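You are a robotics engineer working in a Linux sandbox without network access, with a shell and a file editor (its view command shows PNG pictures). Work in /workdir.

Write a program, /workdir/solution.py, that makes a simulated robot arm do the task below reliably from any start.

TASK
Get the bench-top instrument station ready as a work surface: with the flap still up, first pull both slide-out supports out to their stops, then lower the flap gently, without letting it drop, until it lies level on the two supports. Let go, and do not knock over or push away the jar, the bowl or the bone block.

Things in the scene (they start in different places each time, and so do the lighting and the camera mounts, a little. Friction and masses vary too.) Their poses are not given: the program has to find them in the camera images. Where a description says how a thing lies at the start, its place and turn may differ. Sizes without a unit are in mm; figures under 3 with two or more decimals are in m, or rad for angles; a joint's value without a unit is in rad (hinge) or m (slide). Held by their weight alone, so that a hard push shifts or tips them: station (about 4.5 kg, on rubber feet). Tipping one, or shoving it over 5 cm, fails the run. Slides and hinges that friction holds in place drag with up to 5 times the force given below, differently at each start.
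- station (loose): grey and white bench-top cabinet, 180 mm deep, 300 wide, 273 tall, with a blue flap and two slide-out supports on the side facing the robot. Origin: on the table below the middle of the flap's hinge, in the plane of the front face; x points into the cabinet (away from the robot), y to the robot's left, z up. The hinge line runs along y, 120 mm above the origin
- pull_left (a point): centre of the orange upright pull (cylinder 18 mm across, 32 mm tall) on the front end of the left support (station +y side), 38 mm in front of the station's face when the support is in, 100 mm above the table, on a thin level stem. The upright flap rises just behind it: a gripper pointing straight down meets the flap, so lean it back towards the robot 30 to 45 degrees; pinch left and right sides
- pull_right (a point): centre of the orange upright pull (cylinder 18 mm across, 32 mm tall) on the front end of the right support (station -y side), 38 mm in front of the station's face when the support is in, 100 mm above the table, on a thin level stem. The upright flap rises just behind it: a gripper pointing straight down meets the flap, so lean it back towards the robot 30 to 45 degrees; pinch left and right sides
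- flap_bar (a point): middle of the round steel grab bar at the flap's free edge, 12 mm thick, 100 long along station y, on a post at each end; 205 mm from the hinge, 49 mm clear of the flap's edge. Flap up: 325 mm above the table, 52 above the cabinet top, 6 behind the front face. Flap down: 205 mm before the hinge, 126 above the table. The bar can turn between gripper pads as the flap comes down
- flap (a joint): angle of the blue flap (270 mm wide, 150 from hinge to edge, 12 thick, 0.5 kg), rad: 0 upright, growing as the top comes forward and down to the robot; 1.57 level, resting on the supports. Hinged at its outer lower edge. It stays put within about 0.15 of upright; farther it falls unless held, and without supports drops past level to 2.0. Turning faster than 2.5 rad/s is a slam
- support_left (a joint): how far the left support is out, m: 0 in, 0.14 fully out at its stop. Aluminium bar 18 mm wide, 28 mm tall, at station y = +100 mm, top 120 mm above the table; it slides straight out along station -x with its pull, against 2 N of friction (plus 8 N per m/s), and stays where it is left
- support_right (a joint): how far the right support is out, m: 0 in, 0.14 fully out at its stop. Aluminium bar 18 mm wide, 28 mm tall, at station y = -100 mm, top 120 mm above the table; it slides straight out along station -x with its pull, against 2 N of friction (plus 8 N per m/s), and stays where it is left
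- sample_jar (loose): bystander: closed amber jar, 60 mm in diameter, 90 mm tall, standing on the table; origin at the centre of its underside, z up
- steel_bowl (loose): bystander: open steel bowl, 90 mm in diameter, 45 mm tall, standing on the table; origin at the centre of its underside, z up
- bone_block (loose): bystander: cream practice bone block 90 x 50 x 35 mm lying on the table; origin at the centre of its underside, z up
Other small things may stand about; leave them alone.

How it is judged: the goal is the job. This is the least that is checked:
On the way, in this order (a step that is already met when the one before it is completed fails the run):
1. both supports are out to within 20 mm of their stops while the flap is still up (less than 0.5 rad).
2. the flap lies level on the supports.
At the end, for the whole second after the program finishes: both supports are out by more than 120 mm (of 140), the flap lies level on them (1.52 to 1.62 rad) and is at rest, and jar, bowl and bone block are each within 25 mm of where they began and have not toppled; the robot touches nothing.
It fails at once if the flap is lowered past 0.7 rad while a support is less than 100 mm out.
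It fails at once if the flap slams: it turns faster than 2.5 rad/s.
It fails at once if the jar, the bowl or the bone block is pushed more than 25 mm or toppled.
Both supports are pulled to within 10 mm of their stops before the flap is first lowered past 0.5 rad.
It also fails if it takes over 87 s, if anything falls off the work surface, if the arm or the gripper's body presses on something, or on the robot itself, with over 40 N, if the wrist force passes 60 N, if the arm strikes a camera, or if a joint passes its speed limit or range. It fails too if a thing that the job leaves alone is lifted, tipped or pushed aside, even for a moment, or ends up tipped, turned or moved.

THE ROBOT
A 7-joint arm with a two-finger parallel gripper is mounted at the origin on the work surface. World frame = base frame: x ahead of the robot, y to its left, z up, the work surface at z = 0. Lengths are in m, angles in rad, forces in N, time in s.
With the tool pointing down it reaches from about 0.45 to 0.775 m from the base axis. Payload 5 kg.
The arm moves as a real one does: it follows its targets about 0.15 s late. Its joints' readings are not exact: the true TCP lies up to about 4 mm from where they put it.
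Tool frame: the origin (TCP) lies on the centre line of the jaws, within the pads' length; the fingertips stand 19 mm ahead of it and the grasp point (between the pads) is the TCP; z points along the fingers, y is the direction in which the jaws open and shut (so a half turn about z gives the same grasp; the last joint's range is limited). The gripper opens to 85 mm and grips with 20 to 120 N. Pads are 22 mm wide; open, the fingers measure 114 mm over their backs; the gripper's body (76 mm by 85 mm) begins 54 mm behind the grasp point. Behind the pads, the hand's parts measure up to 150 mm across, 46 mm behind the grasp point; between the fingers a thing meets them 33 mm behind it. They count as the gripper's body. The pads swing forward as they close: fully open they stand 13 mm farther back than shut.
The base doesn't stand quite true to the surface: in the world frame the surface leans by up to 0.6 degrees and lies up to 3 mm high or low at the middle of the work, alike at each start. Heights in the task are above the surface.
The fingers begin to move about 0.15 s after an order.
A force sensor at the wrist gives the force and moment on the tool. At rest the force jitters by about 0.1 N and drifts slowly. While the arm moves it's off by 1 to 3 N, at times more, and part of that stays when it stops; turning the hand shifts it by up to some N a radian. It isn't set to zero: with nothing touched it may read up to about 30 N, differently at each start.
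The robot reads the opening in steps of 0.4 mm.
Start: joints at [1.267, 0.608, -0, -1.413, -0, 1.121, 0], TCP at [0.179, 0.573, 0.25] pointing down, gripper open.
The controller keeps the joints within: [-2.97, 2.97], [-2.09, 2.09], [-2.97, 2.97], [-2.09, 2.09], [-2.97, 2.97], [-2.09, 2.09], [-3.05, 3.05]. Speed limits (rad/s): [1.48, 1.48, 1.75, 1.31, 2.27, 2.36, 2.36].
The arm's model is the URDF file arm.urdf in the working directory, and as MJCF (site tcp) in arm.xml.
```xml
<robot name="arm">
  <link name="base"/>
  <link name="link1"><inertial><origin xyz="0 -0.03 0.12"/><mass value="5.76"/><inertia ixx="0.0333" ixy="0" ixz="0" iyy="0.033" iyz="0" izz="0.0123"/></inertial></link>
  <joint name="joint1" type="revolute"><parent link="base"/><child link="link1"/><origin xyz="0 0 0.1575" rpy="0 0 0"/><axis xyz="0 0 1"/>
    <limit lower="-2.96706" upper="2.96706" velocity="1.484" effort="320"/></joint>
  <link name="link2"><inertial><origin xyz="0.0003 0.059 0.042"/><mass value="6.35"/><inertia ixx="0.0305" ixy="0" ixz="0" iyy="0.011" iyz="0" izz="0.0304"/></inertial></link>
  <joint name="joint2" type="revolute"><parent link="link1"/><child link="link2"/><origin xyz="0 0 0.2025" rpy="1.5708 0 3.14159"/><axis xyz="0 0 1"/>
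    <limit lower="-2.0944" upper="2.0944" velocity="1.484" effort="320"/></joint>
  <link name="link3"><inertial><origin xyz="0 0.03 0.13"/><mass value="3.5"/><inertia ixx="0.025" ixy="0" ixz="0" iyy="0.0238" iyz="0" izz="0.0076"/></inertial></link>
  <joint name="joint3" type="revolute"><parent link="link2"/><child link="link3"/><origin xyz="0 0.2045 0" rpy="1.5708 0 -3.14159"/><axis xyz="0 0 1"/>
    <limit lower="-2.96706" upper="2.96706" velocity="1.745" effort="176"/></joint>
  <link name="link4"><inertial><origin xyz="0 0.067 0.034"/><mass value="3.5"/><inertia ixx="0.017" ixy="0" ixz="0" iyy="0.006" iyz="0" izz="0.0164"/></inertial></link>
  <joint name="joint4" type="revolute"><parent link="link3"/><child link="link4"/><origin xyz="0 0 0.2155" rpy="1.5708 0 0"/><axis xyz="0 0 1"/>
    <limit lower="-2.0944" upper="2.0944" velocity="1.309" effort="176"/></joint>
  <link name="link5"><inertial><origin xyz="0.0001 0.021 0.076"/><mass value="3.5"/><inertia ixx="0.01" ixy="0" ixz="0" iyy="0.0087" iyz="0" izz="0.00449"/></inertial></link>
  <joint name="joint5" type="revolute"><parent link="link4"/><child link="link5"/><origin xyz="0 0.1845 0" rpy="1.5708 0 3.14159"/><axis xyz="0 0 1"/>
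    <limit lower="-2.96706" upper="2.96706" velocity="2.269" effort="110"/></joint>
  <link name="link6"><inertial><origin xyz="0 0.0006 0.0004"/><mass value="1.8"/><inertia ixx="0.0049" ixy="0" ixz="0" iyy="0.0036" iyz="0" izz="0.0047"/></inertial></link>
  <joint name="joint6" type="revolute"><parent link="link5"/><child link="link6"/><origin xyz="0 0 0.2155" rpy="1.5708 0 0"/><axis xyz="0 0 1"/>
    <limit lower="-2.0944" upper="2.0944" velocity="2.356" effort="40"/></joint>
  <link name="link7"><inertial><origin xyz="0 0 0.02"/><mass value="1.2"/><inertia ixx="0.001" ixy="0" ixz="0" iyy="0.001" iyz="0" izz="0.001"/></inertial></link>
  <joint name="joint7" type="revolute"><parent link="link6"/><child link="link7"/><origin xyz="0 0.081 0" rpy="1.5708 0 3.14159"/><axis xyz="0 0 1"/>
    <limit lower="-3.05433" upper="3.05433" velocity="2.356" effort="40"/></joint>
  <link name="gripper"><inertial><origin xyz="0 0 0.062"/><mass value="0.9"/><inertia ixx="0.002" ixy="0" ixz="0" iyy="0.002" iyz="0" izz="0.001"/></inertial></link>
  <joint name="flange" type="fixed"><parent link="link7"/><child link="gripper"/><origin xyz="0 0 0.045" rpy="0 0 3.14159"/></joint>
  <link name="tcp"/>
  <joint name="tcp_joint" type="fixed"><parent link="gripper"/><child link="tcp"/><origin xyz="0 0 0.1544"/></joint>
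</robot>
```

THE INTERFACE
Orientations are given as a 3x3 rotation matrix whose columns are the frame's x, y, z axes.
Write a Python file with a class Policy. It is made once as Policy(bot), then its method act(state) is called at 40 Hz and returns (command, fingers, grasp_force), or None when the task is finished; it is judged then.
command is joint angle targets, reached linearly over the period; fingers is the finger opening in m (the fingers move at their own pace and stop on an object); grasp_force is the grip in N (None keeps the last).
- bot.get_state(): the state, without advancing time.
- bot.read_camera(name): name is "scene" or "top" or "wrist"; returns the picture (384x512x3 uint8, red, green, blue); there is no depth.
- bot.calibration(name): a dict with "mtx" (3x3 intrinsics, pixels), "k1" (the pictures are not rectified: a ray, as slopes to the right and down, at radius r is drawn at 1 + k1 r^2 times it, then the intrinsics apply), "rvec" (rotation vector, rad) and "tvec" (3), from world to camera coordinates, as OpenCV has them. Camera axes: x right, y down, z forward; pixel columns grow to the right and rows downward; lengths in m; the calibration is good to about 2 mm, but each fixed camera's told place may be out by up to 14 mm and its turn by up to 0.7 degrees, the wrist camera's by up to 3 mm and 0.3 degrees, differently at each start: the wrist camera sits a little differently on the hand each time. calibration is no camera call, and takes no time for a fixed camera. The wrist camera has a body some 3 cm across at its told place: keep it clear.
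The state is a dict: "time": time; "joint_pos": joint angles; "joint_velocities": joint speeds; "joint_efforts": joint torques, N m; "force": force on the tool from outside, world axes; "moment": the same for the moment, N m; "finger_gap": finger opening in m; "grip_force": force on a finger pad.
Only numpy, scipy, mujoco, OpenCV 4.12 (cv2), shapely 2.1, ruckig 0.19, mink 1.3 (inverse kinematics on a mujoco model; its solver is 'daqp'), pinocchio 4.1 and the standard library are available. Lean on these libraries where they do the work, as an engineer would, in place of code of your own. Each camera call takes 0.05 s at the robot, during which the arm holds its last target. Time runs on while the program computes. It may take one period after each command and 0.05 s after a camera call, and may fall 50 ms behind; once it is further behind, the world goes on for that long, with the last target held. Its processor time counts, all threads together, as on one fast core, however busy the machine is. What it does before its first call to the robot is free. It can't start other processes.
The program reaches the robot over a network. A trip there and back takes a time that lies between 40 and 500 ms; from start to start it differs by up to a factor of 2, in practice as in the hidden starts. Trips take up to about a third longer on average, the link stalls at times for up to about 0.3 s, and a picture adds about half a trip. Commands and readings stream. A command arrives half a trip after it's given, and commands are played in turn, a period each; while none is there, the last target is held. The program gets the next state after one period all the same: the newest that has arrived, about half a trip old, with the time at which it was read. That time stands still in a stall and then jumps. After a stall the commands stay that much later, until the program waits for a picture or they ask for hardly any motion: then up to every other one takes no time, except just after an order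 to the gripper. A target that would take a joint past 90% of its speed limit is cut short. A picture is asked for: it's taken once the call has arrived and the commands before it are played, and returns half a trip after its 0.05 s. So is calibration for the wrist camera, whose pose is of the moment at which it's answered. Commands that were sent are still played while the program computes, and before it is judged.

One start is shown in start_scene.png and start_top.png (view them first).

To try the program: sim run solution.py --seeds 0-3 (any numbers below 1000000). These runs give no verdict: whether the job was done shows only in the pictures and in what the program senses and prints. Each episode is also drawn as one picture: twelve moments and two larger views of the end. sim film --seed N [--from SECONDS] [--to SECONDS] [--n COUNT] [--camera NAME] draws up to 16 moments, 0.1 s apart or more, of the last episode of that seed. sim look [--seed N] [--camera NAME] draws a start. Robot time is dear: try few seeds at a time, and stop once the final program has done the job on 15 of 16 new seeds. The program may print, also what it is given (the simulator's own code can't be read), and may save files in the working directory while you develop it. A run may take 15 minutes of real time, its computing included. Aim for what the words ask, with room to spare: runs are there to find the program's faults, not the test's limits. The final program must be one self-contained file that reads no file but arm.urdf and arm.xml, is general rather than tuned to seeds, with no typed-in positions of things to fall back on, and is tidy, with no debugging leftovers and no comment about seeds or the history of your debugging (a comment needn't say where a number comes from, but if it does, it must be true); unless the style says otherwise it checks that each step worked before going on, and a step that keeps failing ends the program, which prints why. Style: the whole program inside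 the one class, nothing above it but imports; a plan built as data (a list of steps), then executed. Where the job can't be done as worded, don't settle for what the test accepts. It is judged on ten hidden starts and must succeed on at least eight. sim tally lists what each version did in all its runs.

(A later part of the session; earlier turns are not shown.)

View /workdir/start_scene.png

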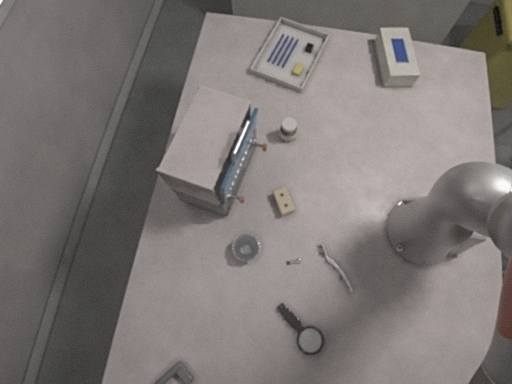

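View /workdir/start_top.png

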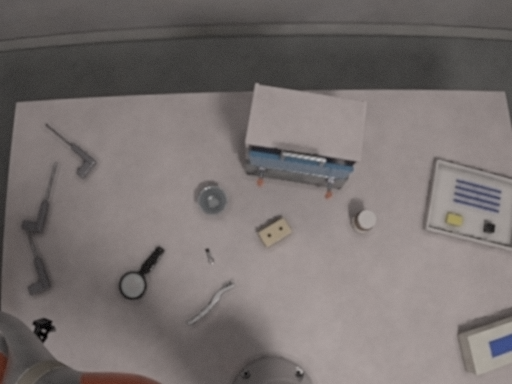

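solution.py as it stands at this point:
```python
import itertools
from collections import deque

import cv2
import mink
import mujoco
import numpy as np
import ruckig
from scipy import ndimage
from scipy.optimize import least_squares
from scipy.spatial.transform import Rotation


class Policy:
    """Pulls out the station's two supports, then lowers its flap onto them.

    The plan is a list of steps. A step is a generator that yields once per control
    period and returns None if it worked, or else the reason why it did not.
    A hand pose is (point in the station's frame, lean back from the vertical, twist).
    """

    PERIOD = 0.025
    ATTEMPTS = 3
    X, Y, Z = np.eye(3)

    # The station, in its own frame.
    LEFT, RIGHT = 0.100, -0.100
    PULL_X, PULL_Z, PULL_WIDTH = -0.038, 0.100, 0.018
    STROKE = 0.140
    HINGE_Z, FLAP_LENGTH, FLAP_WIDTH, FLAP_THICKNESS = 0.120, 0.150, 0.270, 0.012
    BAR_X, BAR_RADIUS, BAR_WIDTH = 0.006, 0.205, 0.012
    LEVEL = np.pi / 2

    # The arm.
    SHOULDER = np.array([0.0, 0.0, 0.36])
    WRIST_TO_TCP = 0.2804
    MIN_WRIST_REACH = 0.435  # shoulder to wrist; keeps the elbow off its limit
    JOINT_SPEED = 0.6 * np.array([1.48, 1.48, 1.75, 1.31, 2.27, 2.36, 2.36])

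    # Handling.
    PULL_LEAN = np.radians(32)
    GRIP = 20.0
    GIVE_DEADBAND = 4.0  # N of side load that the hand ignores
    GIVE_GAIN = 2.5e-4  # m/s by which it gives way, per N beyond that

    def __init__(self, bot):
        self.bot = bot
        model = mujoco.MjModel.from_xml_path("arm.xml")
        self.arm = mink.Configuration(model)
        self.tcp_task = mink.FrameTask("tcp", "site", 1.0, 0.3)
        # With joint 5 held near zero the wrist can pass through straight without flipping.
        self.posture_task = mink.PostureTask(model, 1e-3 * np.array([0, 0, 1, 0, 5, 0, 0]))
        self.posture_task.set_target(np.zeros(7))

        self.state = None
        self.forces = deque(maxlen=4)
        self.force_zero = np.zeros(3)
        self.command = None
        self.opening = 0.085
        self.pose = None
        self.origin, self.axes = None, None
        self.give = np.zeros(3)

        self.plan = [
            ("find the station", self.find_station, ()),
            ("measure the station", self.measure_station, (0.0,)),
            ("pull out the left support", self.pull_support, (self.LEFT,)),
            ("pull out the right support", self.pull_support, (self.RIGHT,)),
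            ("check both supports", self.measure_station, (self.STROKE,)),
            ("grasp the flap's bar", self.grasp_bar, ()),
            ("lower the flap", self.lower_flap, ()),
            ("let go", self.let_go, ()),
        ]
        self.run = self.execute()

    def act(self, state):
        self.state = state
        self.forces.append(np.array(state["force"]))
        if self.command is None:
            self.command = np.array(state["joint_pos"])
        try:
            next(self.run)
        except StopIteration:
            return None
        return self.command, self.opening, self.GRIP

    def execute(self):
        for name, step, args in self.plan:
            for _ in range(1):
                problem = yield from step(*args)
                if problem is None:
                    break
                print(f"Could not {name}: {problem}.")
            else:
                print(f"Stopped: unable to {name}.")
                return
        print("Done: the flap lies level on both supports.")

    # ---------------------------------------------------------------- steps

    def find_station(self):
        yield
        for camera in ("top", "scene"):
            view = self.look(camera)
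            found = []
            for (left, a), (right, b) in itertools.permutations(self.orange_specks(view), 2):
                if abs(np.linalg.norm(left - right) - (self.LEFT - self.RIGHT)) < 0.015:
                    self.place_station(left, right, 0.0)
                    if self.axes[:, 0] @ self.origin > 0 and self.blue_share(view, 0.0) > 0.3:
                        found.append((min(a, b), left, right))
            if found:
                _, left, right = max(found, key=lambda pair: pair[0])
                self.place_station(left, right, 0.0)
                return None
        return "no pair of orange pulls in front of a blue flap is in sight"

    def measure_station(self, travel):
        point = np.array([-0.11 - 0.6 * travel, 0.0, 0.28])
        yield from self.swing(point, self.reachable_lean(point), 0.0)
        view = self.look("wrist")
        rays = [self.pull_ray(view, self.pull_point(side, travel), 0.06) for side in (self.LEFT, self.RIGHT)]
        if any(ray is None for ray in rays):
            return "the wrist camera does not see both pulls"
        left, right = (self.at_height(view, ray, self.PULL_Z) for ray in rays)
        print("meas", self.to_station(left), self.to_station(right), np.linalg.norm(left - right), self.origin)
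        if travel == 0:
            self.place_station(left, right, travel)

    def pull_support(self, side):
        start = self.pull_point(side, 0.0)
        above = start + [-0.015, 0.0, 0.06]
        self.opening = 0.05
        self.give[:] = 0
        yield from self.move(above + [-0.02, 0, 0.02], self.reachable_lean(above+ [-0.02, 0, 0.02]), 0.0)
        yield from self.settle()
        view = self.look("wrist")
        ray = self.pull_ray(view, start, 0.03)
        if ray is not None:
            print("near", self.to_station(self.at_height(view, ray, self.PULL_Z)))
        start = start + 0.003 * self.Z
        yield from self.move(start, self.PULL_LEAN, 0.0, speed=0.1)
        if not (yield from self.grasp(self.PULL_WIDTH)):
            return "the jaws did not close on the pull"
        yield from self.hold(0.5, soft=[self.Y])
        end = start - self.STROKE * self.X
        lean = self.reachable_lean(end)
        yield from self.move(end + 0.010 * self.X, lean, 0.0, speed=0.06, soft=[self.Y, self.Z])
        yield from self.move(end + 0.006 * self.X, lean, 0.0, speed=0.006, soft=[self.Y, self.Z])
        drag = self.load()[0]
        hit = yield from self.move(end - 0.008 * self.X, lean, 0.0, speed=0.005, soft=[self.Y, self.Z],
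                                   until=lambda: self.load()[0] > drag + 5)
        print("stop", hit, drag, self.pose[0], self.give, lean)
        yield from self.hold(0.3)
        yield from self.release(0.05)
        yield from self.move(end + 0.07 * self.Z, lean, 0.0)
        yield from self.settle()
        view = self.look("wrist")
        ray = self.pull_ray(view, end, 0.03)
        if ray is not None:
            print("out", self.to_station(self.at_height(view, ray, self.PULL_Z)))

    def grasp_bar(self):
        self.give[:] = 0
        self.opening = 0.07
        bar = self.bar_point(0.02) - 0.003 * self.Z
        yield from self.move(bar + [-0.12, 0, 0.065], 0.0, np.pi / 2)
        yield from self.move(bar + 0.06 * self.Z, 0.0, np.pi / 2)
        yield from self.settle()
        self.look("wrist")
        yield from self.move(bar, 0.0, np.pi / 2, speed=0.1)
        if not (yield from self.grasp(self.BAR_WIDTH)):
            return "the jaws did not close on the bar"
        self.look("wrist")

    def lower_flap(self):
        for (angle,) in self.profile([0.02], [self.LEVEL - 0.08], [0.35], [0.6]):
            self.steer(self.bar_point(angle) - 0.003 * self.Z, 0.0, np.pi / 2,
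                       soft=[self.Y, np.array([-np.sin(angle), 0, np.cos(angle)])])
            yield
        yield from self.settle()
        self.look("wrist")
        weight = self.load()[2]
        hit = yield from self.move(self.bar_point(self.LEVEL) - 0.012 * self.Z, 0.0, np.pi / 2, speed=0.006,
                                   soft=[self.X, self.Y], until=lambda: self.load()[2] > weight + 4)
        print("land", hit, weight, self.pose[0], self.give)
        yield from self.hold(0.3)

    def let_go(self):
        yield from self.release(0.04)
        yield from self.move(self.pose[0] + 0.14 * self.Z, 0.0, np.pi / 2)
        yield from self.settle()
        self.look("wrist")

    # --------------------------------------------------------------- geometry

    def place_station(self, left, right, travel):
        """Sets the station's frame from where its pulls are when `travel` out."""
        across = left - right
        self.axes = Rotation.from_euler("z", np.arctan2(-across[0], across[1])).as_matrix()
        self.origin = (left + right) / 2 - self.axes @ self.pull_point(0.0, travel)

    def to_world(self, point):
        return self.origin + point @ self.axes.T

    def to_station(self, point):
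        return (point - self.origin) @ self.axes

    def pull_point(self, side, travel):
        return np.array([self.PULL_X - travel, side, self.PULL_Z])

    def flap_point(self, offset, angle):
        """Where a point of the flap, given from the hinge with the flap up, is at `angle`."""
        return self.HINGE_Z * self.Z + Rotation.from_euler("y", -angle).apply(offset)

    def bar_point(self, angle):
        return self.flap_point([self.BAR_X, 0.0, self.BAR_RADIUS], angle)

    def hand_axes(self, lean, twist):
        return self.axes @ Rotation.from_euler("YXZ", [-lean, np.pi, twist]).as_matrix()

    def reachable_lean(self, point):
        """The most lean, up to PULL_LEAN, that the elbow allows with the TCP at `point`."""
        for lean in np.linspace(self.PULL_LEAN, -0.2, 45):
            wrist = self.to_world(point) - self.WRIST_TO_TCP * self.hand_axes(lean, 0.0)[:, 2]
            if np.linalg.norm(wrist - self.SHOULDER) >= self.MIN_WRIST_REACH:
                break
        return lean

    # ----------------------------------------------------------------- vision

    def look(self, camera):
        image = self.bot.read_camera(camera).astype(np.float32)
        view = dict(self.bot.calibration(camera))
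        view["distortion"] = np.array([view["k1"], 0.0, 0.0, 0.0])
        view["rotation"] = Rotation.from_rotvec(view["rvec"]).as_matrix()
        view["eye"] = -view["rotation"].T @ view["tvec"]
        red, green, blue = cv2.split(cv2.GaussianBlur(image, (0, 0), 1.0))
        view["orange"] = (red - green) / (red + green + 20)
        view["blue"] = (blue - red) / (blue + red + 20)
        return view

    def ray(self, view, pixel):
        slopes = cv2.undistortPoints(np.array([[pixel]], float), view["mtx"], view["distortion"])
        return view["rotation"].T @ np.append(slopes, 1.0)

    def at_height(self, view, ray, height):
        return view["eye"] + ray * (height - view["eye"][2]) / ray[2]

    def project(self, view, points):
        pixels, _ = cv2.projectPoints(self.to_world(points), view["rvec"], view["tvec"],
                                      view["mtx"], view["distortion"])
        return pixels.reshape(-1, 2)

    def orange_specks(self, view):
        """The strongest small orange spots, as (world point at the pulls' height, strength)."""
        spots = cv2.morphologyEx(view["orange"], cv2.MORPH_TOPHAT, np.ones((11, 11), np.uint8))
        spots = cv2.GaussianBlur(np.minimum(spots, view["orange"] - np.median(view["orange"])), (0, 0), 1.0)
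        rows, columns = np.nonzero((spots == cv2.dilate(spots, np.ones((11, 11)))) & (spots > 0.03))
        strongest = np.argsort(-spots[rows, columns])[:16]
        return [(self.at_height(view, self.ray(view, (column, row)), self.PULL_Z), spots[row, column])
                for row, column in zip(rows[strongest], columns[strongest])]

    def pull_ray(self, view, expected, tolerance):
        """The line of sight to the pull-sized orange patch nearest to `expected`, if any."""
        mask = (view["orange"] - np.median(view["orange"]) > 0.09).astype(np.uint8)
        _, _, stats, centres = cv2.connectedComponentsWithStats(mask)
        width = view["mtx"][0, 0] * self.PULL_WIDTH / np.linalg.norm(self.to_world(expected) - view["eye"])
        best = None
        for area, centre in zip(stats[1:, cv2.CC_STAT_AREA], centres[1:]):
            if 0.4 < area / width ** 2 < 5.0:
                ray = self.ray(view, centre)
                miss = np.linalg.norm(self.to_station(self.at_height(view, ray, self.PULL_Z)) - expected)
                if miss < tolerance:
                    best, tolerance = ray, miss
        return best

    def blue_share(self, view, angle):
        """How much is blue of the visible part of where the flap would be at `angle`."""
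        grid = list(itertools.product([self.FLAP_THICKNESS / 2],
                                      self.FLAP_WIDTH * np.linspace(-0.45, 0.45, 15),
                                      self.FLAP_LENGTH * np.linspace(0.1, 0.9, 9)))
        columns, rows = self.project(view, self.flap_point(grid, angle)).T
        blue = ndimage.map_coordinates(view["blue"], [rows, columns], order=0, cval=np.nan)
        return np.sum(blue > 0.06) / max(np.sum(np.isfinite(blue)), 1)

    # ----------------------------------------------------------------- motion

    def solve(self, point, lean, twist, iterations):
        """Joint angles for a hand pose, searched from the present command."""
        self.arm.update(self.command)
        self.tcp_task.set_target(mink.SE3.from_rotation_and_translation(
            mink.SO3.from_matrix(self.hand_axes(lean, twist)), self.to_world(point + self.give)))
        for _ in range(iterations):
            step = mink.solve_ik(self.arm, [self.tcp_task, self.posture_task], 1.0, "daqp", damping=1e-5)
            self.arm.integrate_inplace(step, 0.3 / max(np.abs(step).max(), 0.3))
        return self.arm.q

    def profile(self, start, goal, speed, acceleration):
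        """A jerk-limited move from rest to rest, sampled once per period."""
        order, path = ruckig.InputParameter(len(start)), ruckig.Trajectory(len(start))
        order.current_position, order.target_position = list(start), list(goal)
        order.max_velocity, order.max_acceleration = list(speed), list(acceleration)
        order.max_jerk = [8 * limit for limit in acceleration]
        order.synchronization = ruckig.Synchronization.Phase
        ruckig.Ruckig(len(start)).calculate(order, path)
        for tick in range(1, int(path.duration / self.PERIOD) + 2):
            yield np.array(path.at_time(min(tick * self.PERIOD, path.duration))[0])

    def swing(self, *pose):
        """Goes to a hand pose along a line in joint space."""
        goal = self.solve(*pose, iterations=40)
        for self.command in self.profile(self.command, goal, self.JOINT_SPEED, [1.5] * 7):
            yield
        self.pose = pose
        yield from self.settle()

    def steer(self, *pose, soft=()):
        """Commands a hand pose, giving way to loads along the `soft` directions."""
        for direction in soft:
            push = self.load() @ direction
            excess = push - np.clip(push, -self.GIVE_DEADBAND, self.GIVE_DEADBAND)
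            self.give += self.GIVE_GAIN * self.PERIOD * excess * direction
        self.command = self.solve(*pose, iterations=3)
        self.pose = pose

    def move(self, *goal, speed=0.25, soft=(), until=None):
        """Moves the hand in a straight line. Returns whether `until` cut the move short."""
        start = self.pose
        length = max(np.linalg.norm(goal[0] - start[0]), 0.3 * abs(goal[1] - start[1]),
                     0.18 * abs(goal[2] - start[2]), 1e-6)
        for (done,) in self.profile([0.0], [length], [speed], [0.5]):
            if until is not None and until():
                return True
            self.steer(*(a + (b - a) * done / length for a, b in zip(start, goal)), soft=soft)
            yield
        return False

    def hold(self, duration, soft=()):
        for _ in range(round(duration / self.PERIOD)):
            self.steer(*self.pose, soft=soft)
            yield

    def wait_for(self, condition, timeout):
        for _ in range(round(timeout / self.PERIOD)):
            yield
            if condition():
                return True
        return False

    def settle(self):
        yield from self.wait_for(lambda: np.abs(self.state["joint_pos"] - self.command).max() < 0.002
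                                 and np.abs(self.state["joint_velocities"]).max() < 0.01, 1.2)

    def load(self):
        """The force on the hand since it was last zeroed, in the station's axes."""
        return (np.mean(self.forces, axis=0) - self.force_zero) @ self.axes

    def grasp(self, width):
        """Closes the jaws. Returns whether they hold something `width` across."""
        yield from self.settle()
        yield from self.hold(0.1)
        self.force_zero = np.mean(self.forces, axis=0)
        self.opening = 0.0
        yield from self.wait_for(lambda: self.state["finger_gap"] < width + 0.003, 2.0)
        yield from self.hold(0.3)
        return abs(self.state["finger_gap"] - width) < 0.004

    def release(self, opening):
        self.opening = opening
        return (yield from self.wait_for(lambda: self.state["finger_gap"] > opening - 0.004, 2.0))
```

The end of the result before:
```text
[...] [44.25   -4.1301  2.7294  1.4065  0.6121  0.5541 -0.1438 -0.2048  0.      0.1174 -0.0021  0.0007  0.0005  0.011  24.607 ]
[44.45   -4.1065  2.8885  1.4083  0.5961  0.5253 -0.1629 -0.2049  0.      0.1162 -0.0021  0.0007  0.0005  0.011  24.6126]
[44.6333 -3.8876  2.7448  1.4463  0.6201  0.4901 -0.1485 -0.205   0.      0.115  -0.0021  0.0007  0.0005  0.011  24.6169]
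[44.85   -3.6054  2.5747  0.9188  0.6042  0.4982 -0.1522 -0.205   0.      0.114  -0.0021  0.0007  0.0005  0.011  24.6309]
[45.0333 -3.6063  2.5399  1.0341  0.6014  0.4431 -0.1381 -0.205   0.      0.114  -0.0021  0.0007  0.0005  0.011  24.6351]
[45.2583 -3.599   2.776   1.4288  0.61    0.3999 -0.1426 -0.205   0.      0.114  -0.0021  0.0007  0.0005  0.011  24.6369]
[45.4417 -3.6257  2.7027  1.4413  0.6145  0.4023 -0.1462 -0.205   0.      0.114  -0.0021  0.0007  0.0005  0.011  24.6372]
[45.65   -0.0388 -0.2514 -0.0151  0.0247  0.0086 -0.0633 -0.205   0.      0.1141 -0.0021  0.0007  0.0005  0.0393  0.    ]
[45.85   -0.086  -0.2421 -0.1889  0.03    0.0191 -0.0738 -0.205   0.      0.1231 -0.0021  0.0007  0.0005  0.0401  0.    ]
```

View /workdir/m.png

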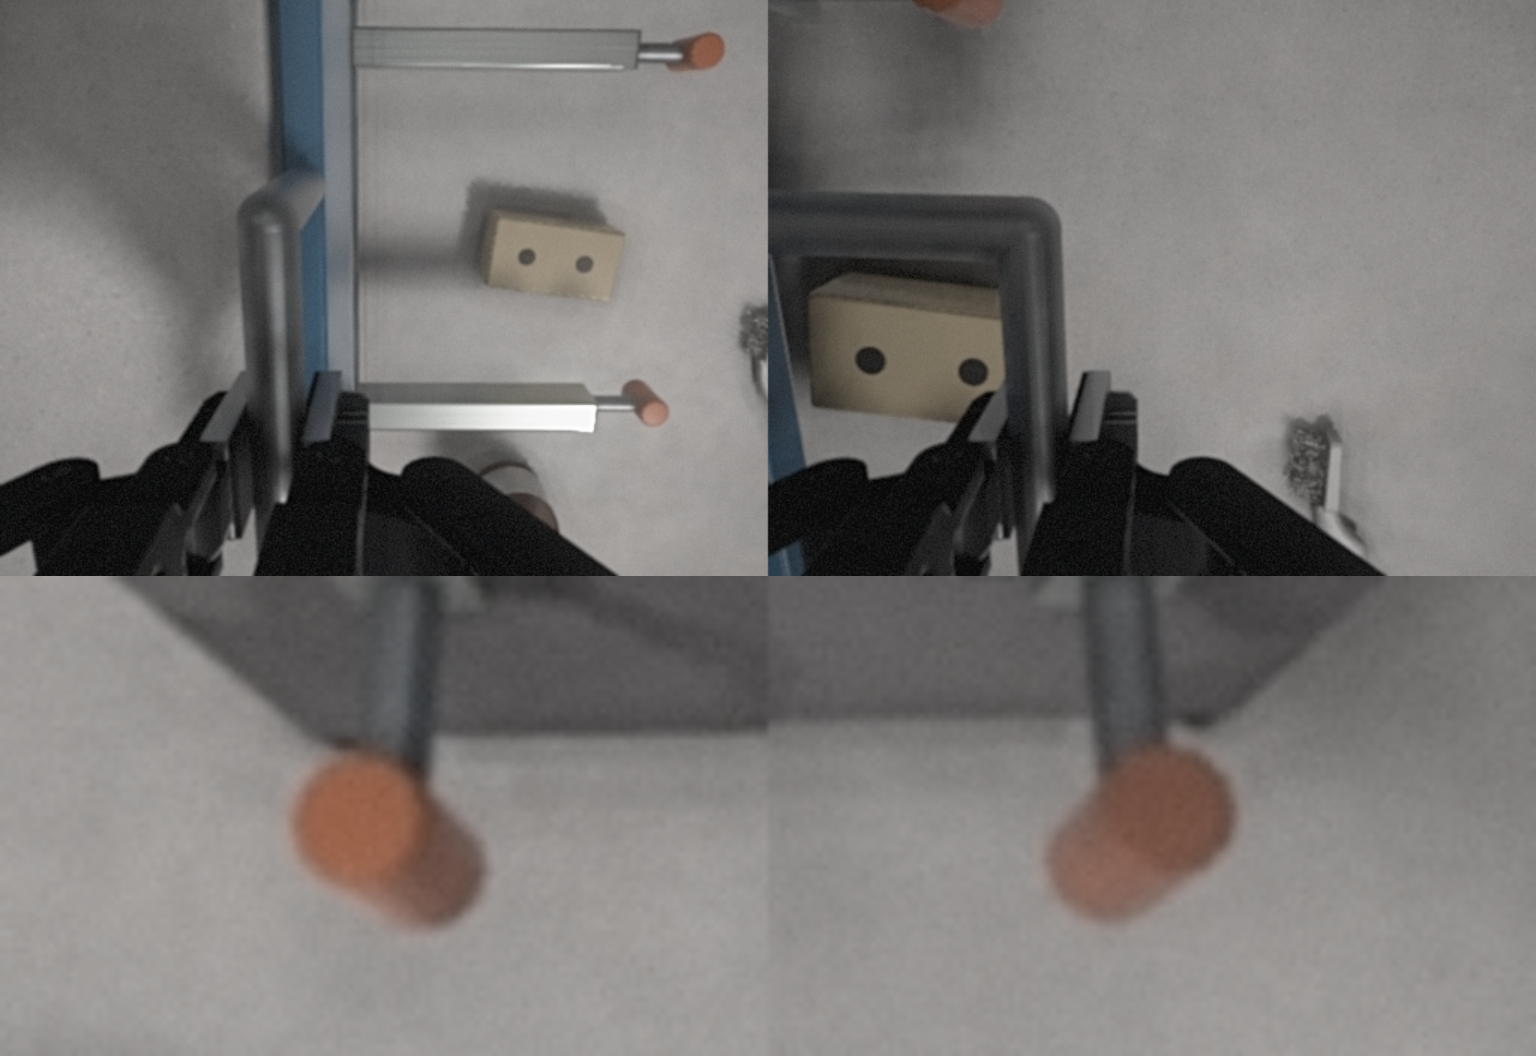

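```bash
cd /workdir; cat > edit.py <<'E'
s=open('solution.py').read()
def between(a,b,new):
    global s
    i=s.index(a);j=s.index(b,i) if b else len(s);s=s[:i]+new+s[j:]
between('    # Handling.','    def __init__','''    # Handling.
    SURVEY_POSE = (np.array([-0.14, 0.05, 0.34]), np.radians(14), 0.0)
    PULL_LEAN = np.radians(32)
    STOP_TOLERANCE = 0.006  # how far short of its stop a support may be seen to be
    BAR_TWIST = np.pi / 2
    BAR_DEPTH = 0.003  # how far behind the TCP the bar is held
    TAKE_ANGLE = 0.04  # the closing jaws draw the flap here, not against the cabinet
    HOVER_ANGLE = LEVEL - 0.075  # allows for the bar rolling along the pads
    CREEP_SPEED = 0.005
    GRIP = 20.0
    GIVE_DEADBAND = 2.0  # N of side load that the hand ignores
    GIVE_GAIN = 3e-4  # m/s by which it gives way, per N beyond that

''')
s=s.replace("deque(maxlen=4)","deque(maxlen=40)")
s=s.replace("""        self.give = np.zeros(3)
""","""        self.travel = {self.LEFT: 0.0, self.RIGHT: 0.0}
        self.give = np.zeros(3)
""")
between('        self.plan = [','        self.run','''        self.plan = [
            ("find the station", self.find_station, ()),
            ("measure the station", self.measure_station, ()),
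            ("pull out the left support", self.pull_support, (self.LEFT,)),
            ("pull out the right support", self.pull_support, (self.RIGHT,)),
            ("confirm both supports", self.confirm_supports, ()),
            ("grasp the flap's bar", self.grasp_bar, ()),
            ("lower the flap", self.lower_flap, ()),
            ("land the flap", self.land_flap, ()),
            ("let go", self.let_go, ()),
            ("confirm the result", self.confirm_result, ()),
        ]
''')
s=s.replace("for _ in range(1):","for _ in range(self.ATTEMPTS):")
between('    def find_station','    def to_world','''    def find_station(self):
        """Rough fix from a fixed camera: two orange specks with the blue flap behind them."""
        yield
        for camera in ("top", "scene"):
            view = self.look(camera)
            found = []
            for (left, a), (right, b) in itertools.permutations(self.orange_specks(view), 2):
                if abs(np.linalg.norm(left - right) - (self.LEFT - self.RIGHT)) < 0.015:
                    self.place_behind_pulls(left, right)
                    if self.axes[:, 0] @ self.origin > 0 and self.blue_share(view, 0.0) > 0.3:
                        found.append((min(a, b), left, right))
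            if found:
                self.place_behind_pulls(*max(found, key=lambda pair: pair[0])[1:])
                return None
        return "no pair of orange pulls in front of a blue flap is in sight"

    def measure_station(self):
        """Fine fix from the wrist camera: the station's frame and each support's travel."""
        yield from self.swing(*self.SURVEY_POSE)
        view = self.look("wrist")
        pulls = self.see_pulls(view)
        if pulls is None:
            return "the wrist camera does not see both pulls"
        middle = pulls.mean(axis=0)
        hinge = self.see_hinge(view, middle + (self.HINGE_Z - self.PULL_Z) * self.Z)
        if hinge is None:
            return "the wrist camera does not see the flap's lower edge"
        on_hinge, along = hinge
        self.axes = np.column_stack([np.cross(along, self.Z), along, self.Z])
        self.origin = on_hinge + along * (along @ (middle - on_hinge)) - self.HINGE_Z * self.Z
        self.travel = dict(zip(self.travel, self.PULL_X - self.to_station(pulls)[:, 0]))
        return None

    def pull_support(self, side):
        start = self.pull_point(side, self.travel[side])
        above = start + [-0.015, 0.0, 0.06]
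        self.opening = 0.05
        yield from self.move(above, self.reachable_lean(above), 0.0)
        yield from self.move(start, self.reachable_lean(start), 0.0, speed=0.1)
        if (yield from self.grasp(self.PULL_WIDTH, self.Y)):
            # The hand pivots on the pull as far as the elbow needs to reach the stop.
            stop = self.pull_point(side, self.STROKE)
            lean, soft = self.reachable_lean(stop), (self.Y, self.Z)
            near = self.pull_point(side, max(self.STROKE - 0.009, self.travel[side] + 0.002))
            yield from self.move(near, lean, 0.0, speed=min(0.05, start[0] - near[0]), soft=soft)
            yield from self.feel(stop - 0.006 * self.X, threshold=2.0, soft=soft)
            self.travel[side] = self.STROKE
        if not (yield from self.release(0.05)):
            return "the jaws did not open"
        yield from self.rise(0.05)
        return (yield from self.measure_station()) or self.shortfall(side)

    def confirm_supports(self):
        """Pulls again on a support that the latest measurement shows short of its stop."""
        for side in (self.LEFT, self.RIGHT):
            if self.shortfall(side) and (problem := (yield from self.pull_support(side))):
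                return problem
        return self.shortfall(self.LEFT) or self.shortfall(self.RIGHT)

    def grasp_bar(self):
        bar, *turn = self.bar_pose(self.TAKE_ANGLE)
        self.opening = 0.07
        yield from self.move(bar + [-0.11, 0.0, 0.055], *turn)
        yield from self.move(bar + [0.0, 0.0, 0.055], *turn)
        yield from self.move(bar, *turn, speed=0.1)
        if (yield from self.grasp(self.BAR_WIDTH, self.X)):
            return None
        yield from self.release(0.07)
        yield from self.rise(0.055)
        return "the jaws did not close on the bar"

    def lower_flap(self):
        """Carries the bar round the hinge with the hand pointing down; it turns in the pads."""
        if self.holds(self.BAR_WIDTH):
            for (angle,) in self.profile([self.TAKE_ANGLE], [self.HOVER_ANGLE], [0.28], [0.5]):
                radial = np.array([-np.sin(angle), 0.0, np.cos(angle)])
                self.steer(*self.bar_pose(angle), soft=(radial,))
                yield
        return None if self.holds(self.BAR_WIDTH) else "the bar is no longer between the pads"

    def land_flap(self):
        yield from self.move(*self.bar_pose(self.HOVER_ANGLE), speed=0.03, soft=(self.X,))
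        below_level = self.bar_pose(self.LEVEL)[0] - 0.018 * self.Z
        landed = yield from self.feel(below_level, threshold=3.5, soft=(self.X,))
        return None if landed else "the supports were not felt under the flap"

    def let_go(self):
        if not (yield from self.release(0.04)):
            return "the jaws did not open"
        yield from self.rise(0.17)
        return None

    def confirm_result(self):
        yield from self.release(0.085)
        yield from self.settle()
        view = self.look("wrist")
        if self.blue_share(view, self.LEVEL) < 0.4:
            return "the flap is not seen lying on the supports"
        pulls = self.see_pulls(view)
        if pulls is None or self.to_station(pulls)[:, 0].max() > self.PULL_X - self.STROKE + 0.015:
            return "the supports are not both seen to be out"
        return None

    def shortfall(self, side):
        if self.travel[side] < self.STROKE - self.STOP_TOLERANCE:
            return f"the support is only {1000 * self.travel[side]:.0f} mm out"
        return None

    # --------------------------------------------------------------- geometry

    def place_behind_pulls(self, left, right):
        """Sets the station's frame from where its pulls are with the supports in."""
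        across = left - right
        self.axes = Rotation.from_euler("z", np.arctan2(-across[0], across[1])).as_matrix()
        self.origin = (left + right) / 2 - self.axes @ self.pull_point(0.0, 0.0)

''')
between('    def bar_point','    def hand_axes','''    def bar_pose(self, angle):
        """The hand pose that holds the bar with the flap at `angle`."""
        bar = self.flap_point([self.BAR_X, 0.0, self.BAR_RADIUS], angle)
        return bar - self.BAR_DEPTH * self.Z, 0.0, self.BAR_TWIST

''')
between('    def look(','    def project','''    def look(self, camera):
        """Takes a picture. Returns its calibration with maps of how orange and blue it is."""
        image = self.bot.read_camera(camera).astype(np.float32)
        view = dict(self.bot.calibration(camera))
        view["distortion"] = np.array([view["k1"], 0.0, 0.0, 0.0])
        view["rotation"] = Rotation.from_rotvec(view["rvec"]).as_matrix()
        view["eye"] = -view["rotation"].T @ view["tvec"]
        red, green, blue = cv2.split(cv2.GaussianBlur(image, (0, 0), 1.0))
        for name, more, less in (("orange", red, green), ("blue", blue, red)):
            tint = (more - less) / (more + less + 20)
            view[name] = tint - np.median(tint[::4, ::4])
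        return view

    def back_project(self, view, pixels, height):
        """The world points at `height` that are drawn at `pixels`."""
        pixels = np.asarray(pixels, float).reshape(-1, 1, 2)
        slopes = cv2.undistortPoints(pixels, view["mtx"], view["distortion"]).reshape(-1, 2)
        rays = np.column_stack([slopes, np.ones(len(slopes))]) @ view["rotation"]
        return view["eye"] + rays * (height - view["eye"][2]) / rays[:, 2:]

''')
between('    def orange_specks','    def blue_share','''    def orange_specks(self, view):
        """The strongest small orange spots, as (world point at the pulls' height, strength)."""
        window = np.ones((11, 11), np.uint8)
        spots = cv2.morphologyEx(np.maximum(view["orange"], 0), cv2.MORPH_TOPHAT, window)
        spots = cv2.GaussianBlur(spots, (0, 0), 1.0)
        peaks = np.argwhere((spots == cv2.dilate(spots, window)) & (spots > 0.025))
        peaks = sorted(map(tuple, peaks), key=lambda peak: -spots[peak])[:16]
        return [(self.back_project(view, peak[::-1], self.PULL_Z)[0], spots[peak]) for peak in peaks]

    def see_pulls(self, view):
        """World centres of the left and right pulls, ranged by their known spacing, or None."""
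        orange = view["orange"]
        mask = (orange > 0.045) & (orange > 0.45 * cv2.dilate(orange, np.ones((5, 5), np.uint8)))
        mask = cv2.morphologyEx(mask.astype(np.uint8), cv2.MORPH_CLOSE, np.ones((3, 3), np.uint8))
        _, labels, stats, centres = cv2.connectedComponentsWithStats(mask)
        height = self.origin[2] + self.PULL_Z
        points = self.back_project(view, centres, height)
        width = view["mtx"][0, 0] * self.PULL_WIDTH / (view["eye"][2] - height)
        sizes = stats[:, cv2.CC_STAT_AREA] / width ** 2
        pulls = []
        for side, travel in self.travel.items():
            offsets = np.abs(self.to_station(points) - self.pull_point(side, travel / 2))
            on_track = (offsets[:, 0] < travel / 2 + 0.05) & (offsets[:, 1] < 0.05)
            patches = np.flatnonzero(on_track & (sizes > 0.5) & (sizes < 3.0))
            if len(patches) == 0:
                return None
            pulls.append(points[max(patches, key=lambda patch: orange[labels == patch].mean())])
        scale = (self.LEFT - self.RIGHT) / ((pulls[0] - pulls[1]) @ self.axes[:, 1])
        return view["eye"] + scale * (pulls - view["eye"]) if abs(scale - 1) < 0.05 else None

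    def see_hinge(self, view, middle):
        """A point on the hinge line and its leftward direction, or None.

        The hinge is the lower edge of the blue flap. `middle` is a world point at its
        height that lies midway between the station's sides.
        """
        blue = view["blue"]
        mask = blue > max(0.05, 0.5 * np.percentile(blue[::4, ::4], 97))
        count, labels, stats, _ = cv2.connectedComponentsWithStats(mask.astype(np.uint8))
        if count < 2:
            return None
        flap = labels == 1 + np.argmax(stats[1:, cv2.CC_STAT_AREA])
        columns = np.flatnonzero(flap.any(axis=0))
        rows = len(flap) - 0.5 - np.argmax(flap[::-1, columns], axis=0)
        edge = self.back_project(view, np.column_stack([columns, rows]), middle[2])
        edge = edge[np.abs((edge - middle) @ self.axes[:, 1]) < 0.44 * self.FLAP_WIDTH]
        if len(edge) < 100:
            return None
        dx, dy, x, y = cv2.fitLine(np.float32(1000 * edge[:, :2]), cv2.DIST_WELSCH, 0, 0.01, 0.001).ravel()
        along = np.array([dx, dy, 0.0])
        along *= np.sign(along @ self.axes[:, 1]) / np.linalg.norm(along)
        point, inward = np.array([x / 1000, y / 1000, middle[2]]), np.cross(along, self.Z)
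        if np.median(np.abs((edge - point) @ inward)) > 0.002:
            return None
        return point - self.HINGE_COVER * inward, along

''')
s=s.replace("    LEVEL = np","    HINGE_COVER = 0.003  # seen from above, the hinge hides about this much behind its axis\n    LEVEL = np")
s=s.replace("from scipy.optimize import least_squares\n","")
s=s.replace('''        """Goes to a hand pose along a line in joint space."""
''','''        """Goes to a hand pose along a line in joint space."""
        self.give[:] = 0.0
''')
s=s.replace('''    def hold(self''','''    def rise(self, height):
        yield from self.move(self.pose[0] + height * self.Z, *self.pose[1:])

    def feel(self, limit, threshold, soft):
        """Creeps towards `limit`. Returns whether the resistance rose by `threshold` on the way."""
        point, *turn = self.pose
        back = (point - limit) / np.linalg.norm(point - limit)
        usual = self.load(samples=40) @ back
        touched = yield from self.move(limit, *turn, speed=self.CREEP_SPEED, soft=soft,
                                       until=lambda: self.load() @ back > usual + threshold)
        if touched:  # the command has run ahead of the arm
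            yield from self.move(self.pose[0] + 0.001 * back, *turn)
        yield from self.hold(0.3, soft)
        return touched

    def hold(self''')
between('    def load(',None,'''    def load(self, samples=3):
        """The force on the hand since it was last zeroed, in the station's axes."""
        return (np.median(list(self.forces)[-samples:], axis=0) - self.force_zero) @ self.axes

    # ---------------------------------------------------------------- gripper

    def grasp(self, width, across):
        """Closes the jaws slowly, centring along `across`. Returns whether they hold `width`."""
        yield from self.settle()
        yield from self.hold(0.1)
        self.force_zero = np.median(list(self.forces)[-4:], axis=0)
        while self.opening > 0.0:
            speed = 0.06 if abs(self.opening - width) > 0.008 else 0.025
            self.opening = max(self.opening - speed * self.PERIOD, 0.0)
            yield from self.hold(self.PERIOD, soft=(across,))
        yield from self.hold(0.4, soft=(across,))
        return (yield from self.wait_for(lambda: self.holds(width), 1.0))

    def holds(self, width):
        return abs(self.state["finger_gap"] - width) < 0.004

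    def release(self, opening):
        self.opening = opening
        return (yield from self.wait_for(lambda: self.state["finger_gap"] > opening - 0.004, 2.0))
''')
open('solution.py','w').write(s)
E
python edit.py
cat >> dbg_tail.py <<'E'
    def measure_station(s):
        r=yield from super().measure_station()
        print('meas',s.state['time'],s.origin,round(np.degrees(np.arctan2(s.axes[1,0],s.axes[0,0])),2),np.array(list(s.travel.values())))
        return r
    def feel(s,limit,**k):
        u=s.load(40)
        r=yield from super().feel(limit,**k)
        print('  feel',r,u.round(1),s.load().round(1),s.pose[0],s.give,round(s.pose[1],2))
        return r
    def confirm_result(s):
        r=yield from super().confirm_result()
        p=s.see_pulls(s.lv)
        print('end',round(s.blue_share(s.lv,s.LEVEL),2),p is not None and s.to_station(p).ravel())
        return r
    def look(s,c):
        s.lv=super().look(c);return s.lv
E
cat > t4.py <<'E'
import pickle,numpy as np,time
from solution import Policy
L,V=pickle.load(open('d/r0.pkl','rb'))
class B:
    def read_camera(s,n):return v[1]
    def calibration(s,n):return v[2]
P=Policy(B());v=V[0];t=time.time();list(P.find_station());print(P.origin,time.time()-t)
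v=V[1];P.swing=lambda *a:iter(());t=time.time();list(P.measure_station());print(P.origin,P.travel,time.time()-t)
E
python t4.py
```

```text
[6.38283899e-01 1.80355165e-01 8.32667268e-17] 0.01399087905883789
[0.65622192 0.16802973 0.00519426] {0.1: np.float64(0.005746584589353079), -0.1: np.float64(0.008278083944894814)} 0.006269216537475586
```

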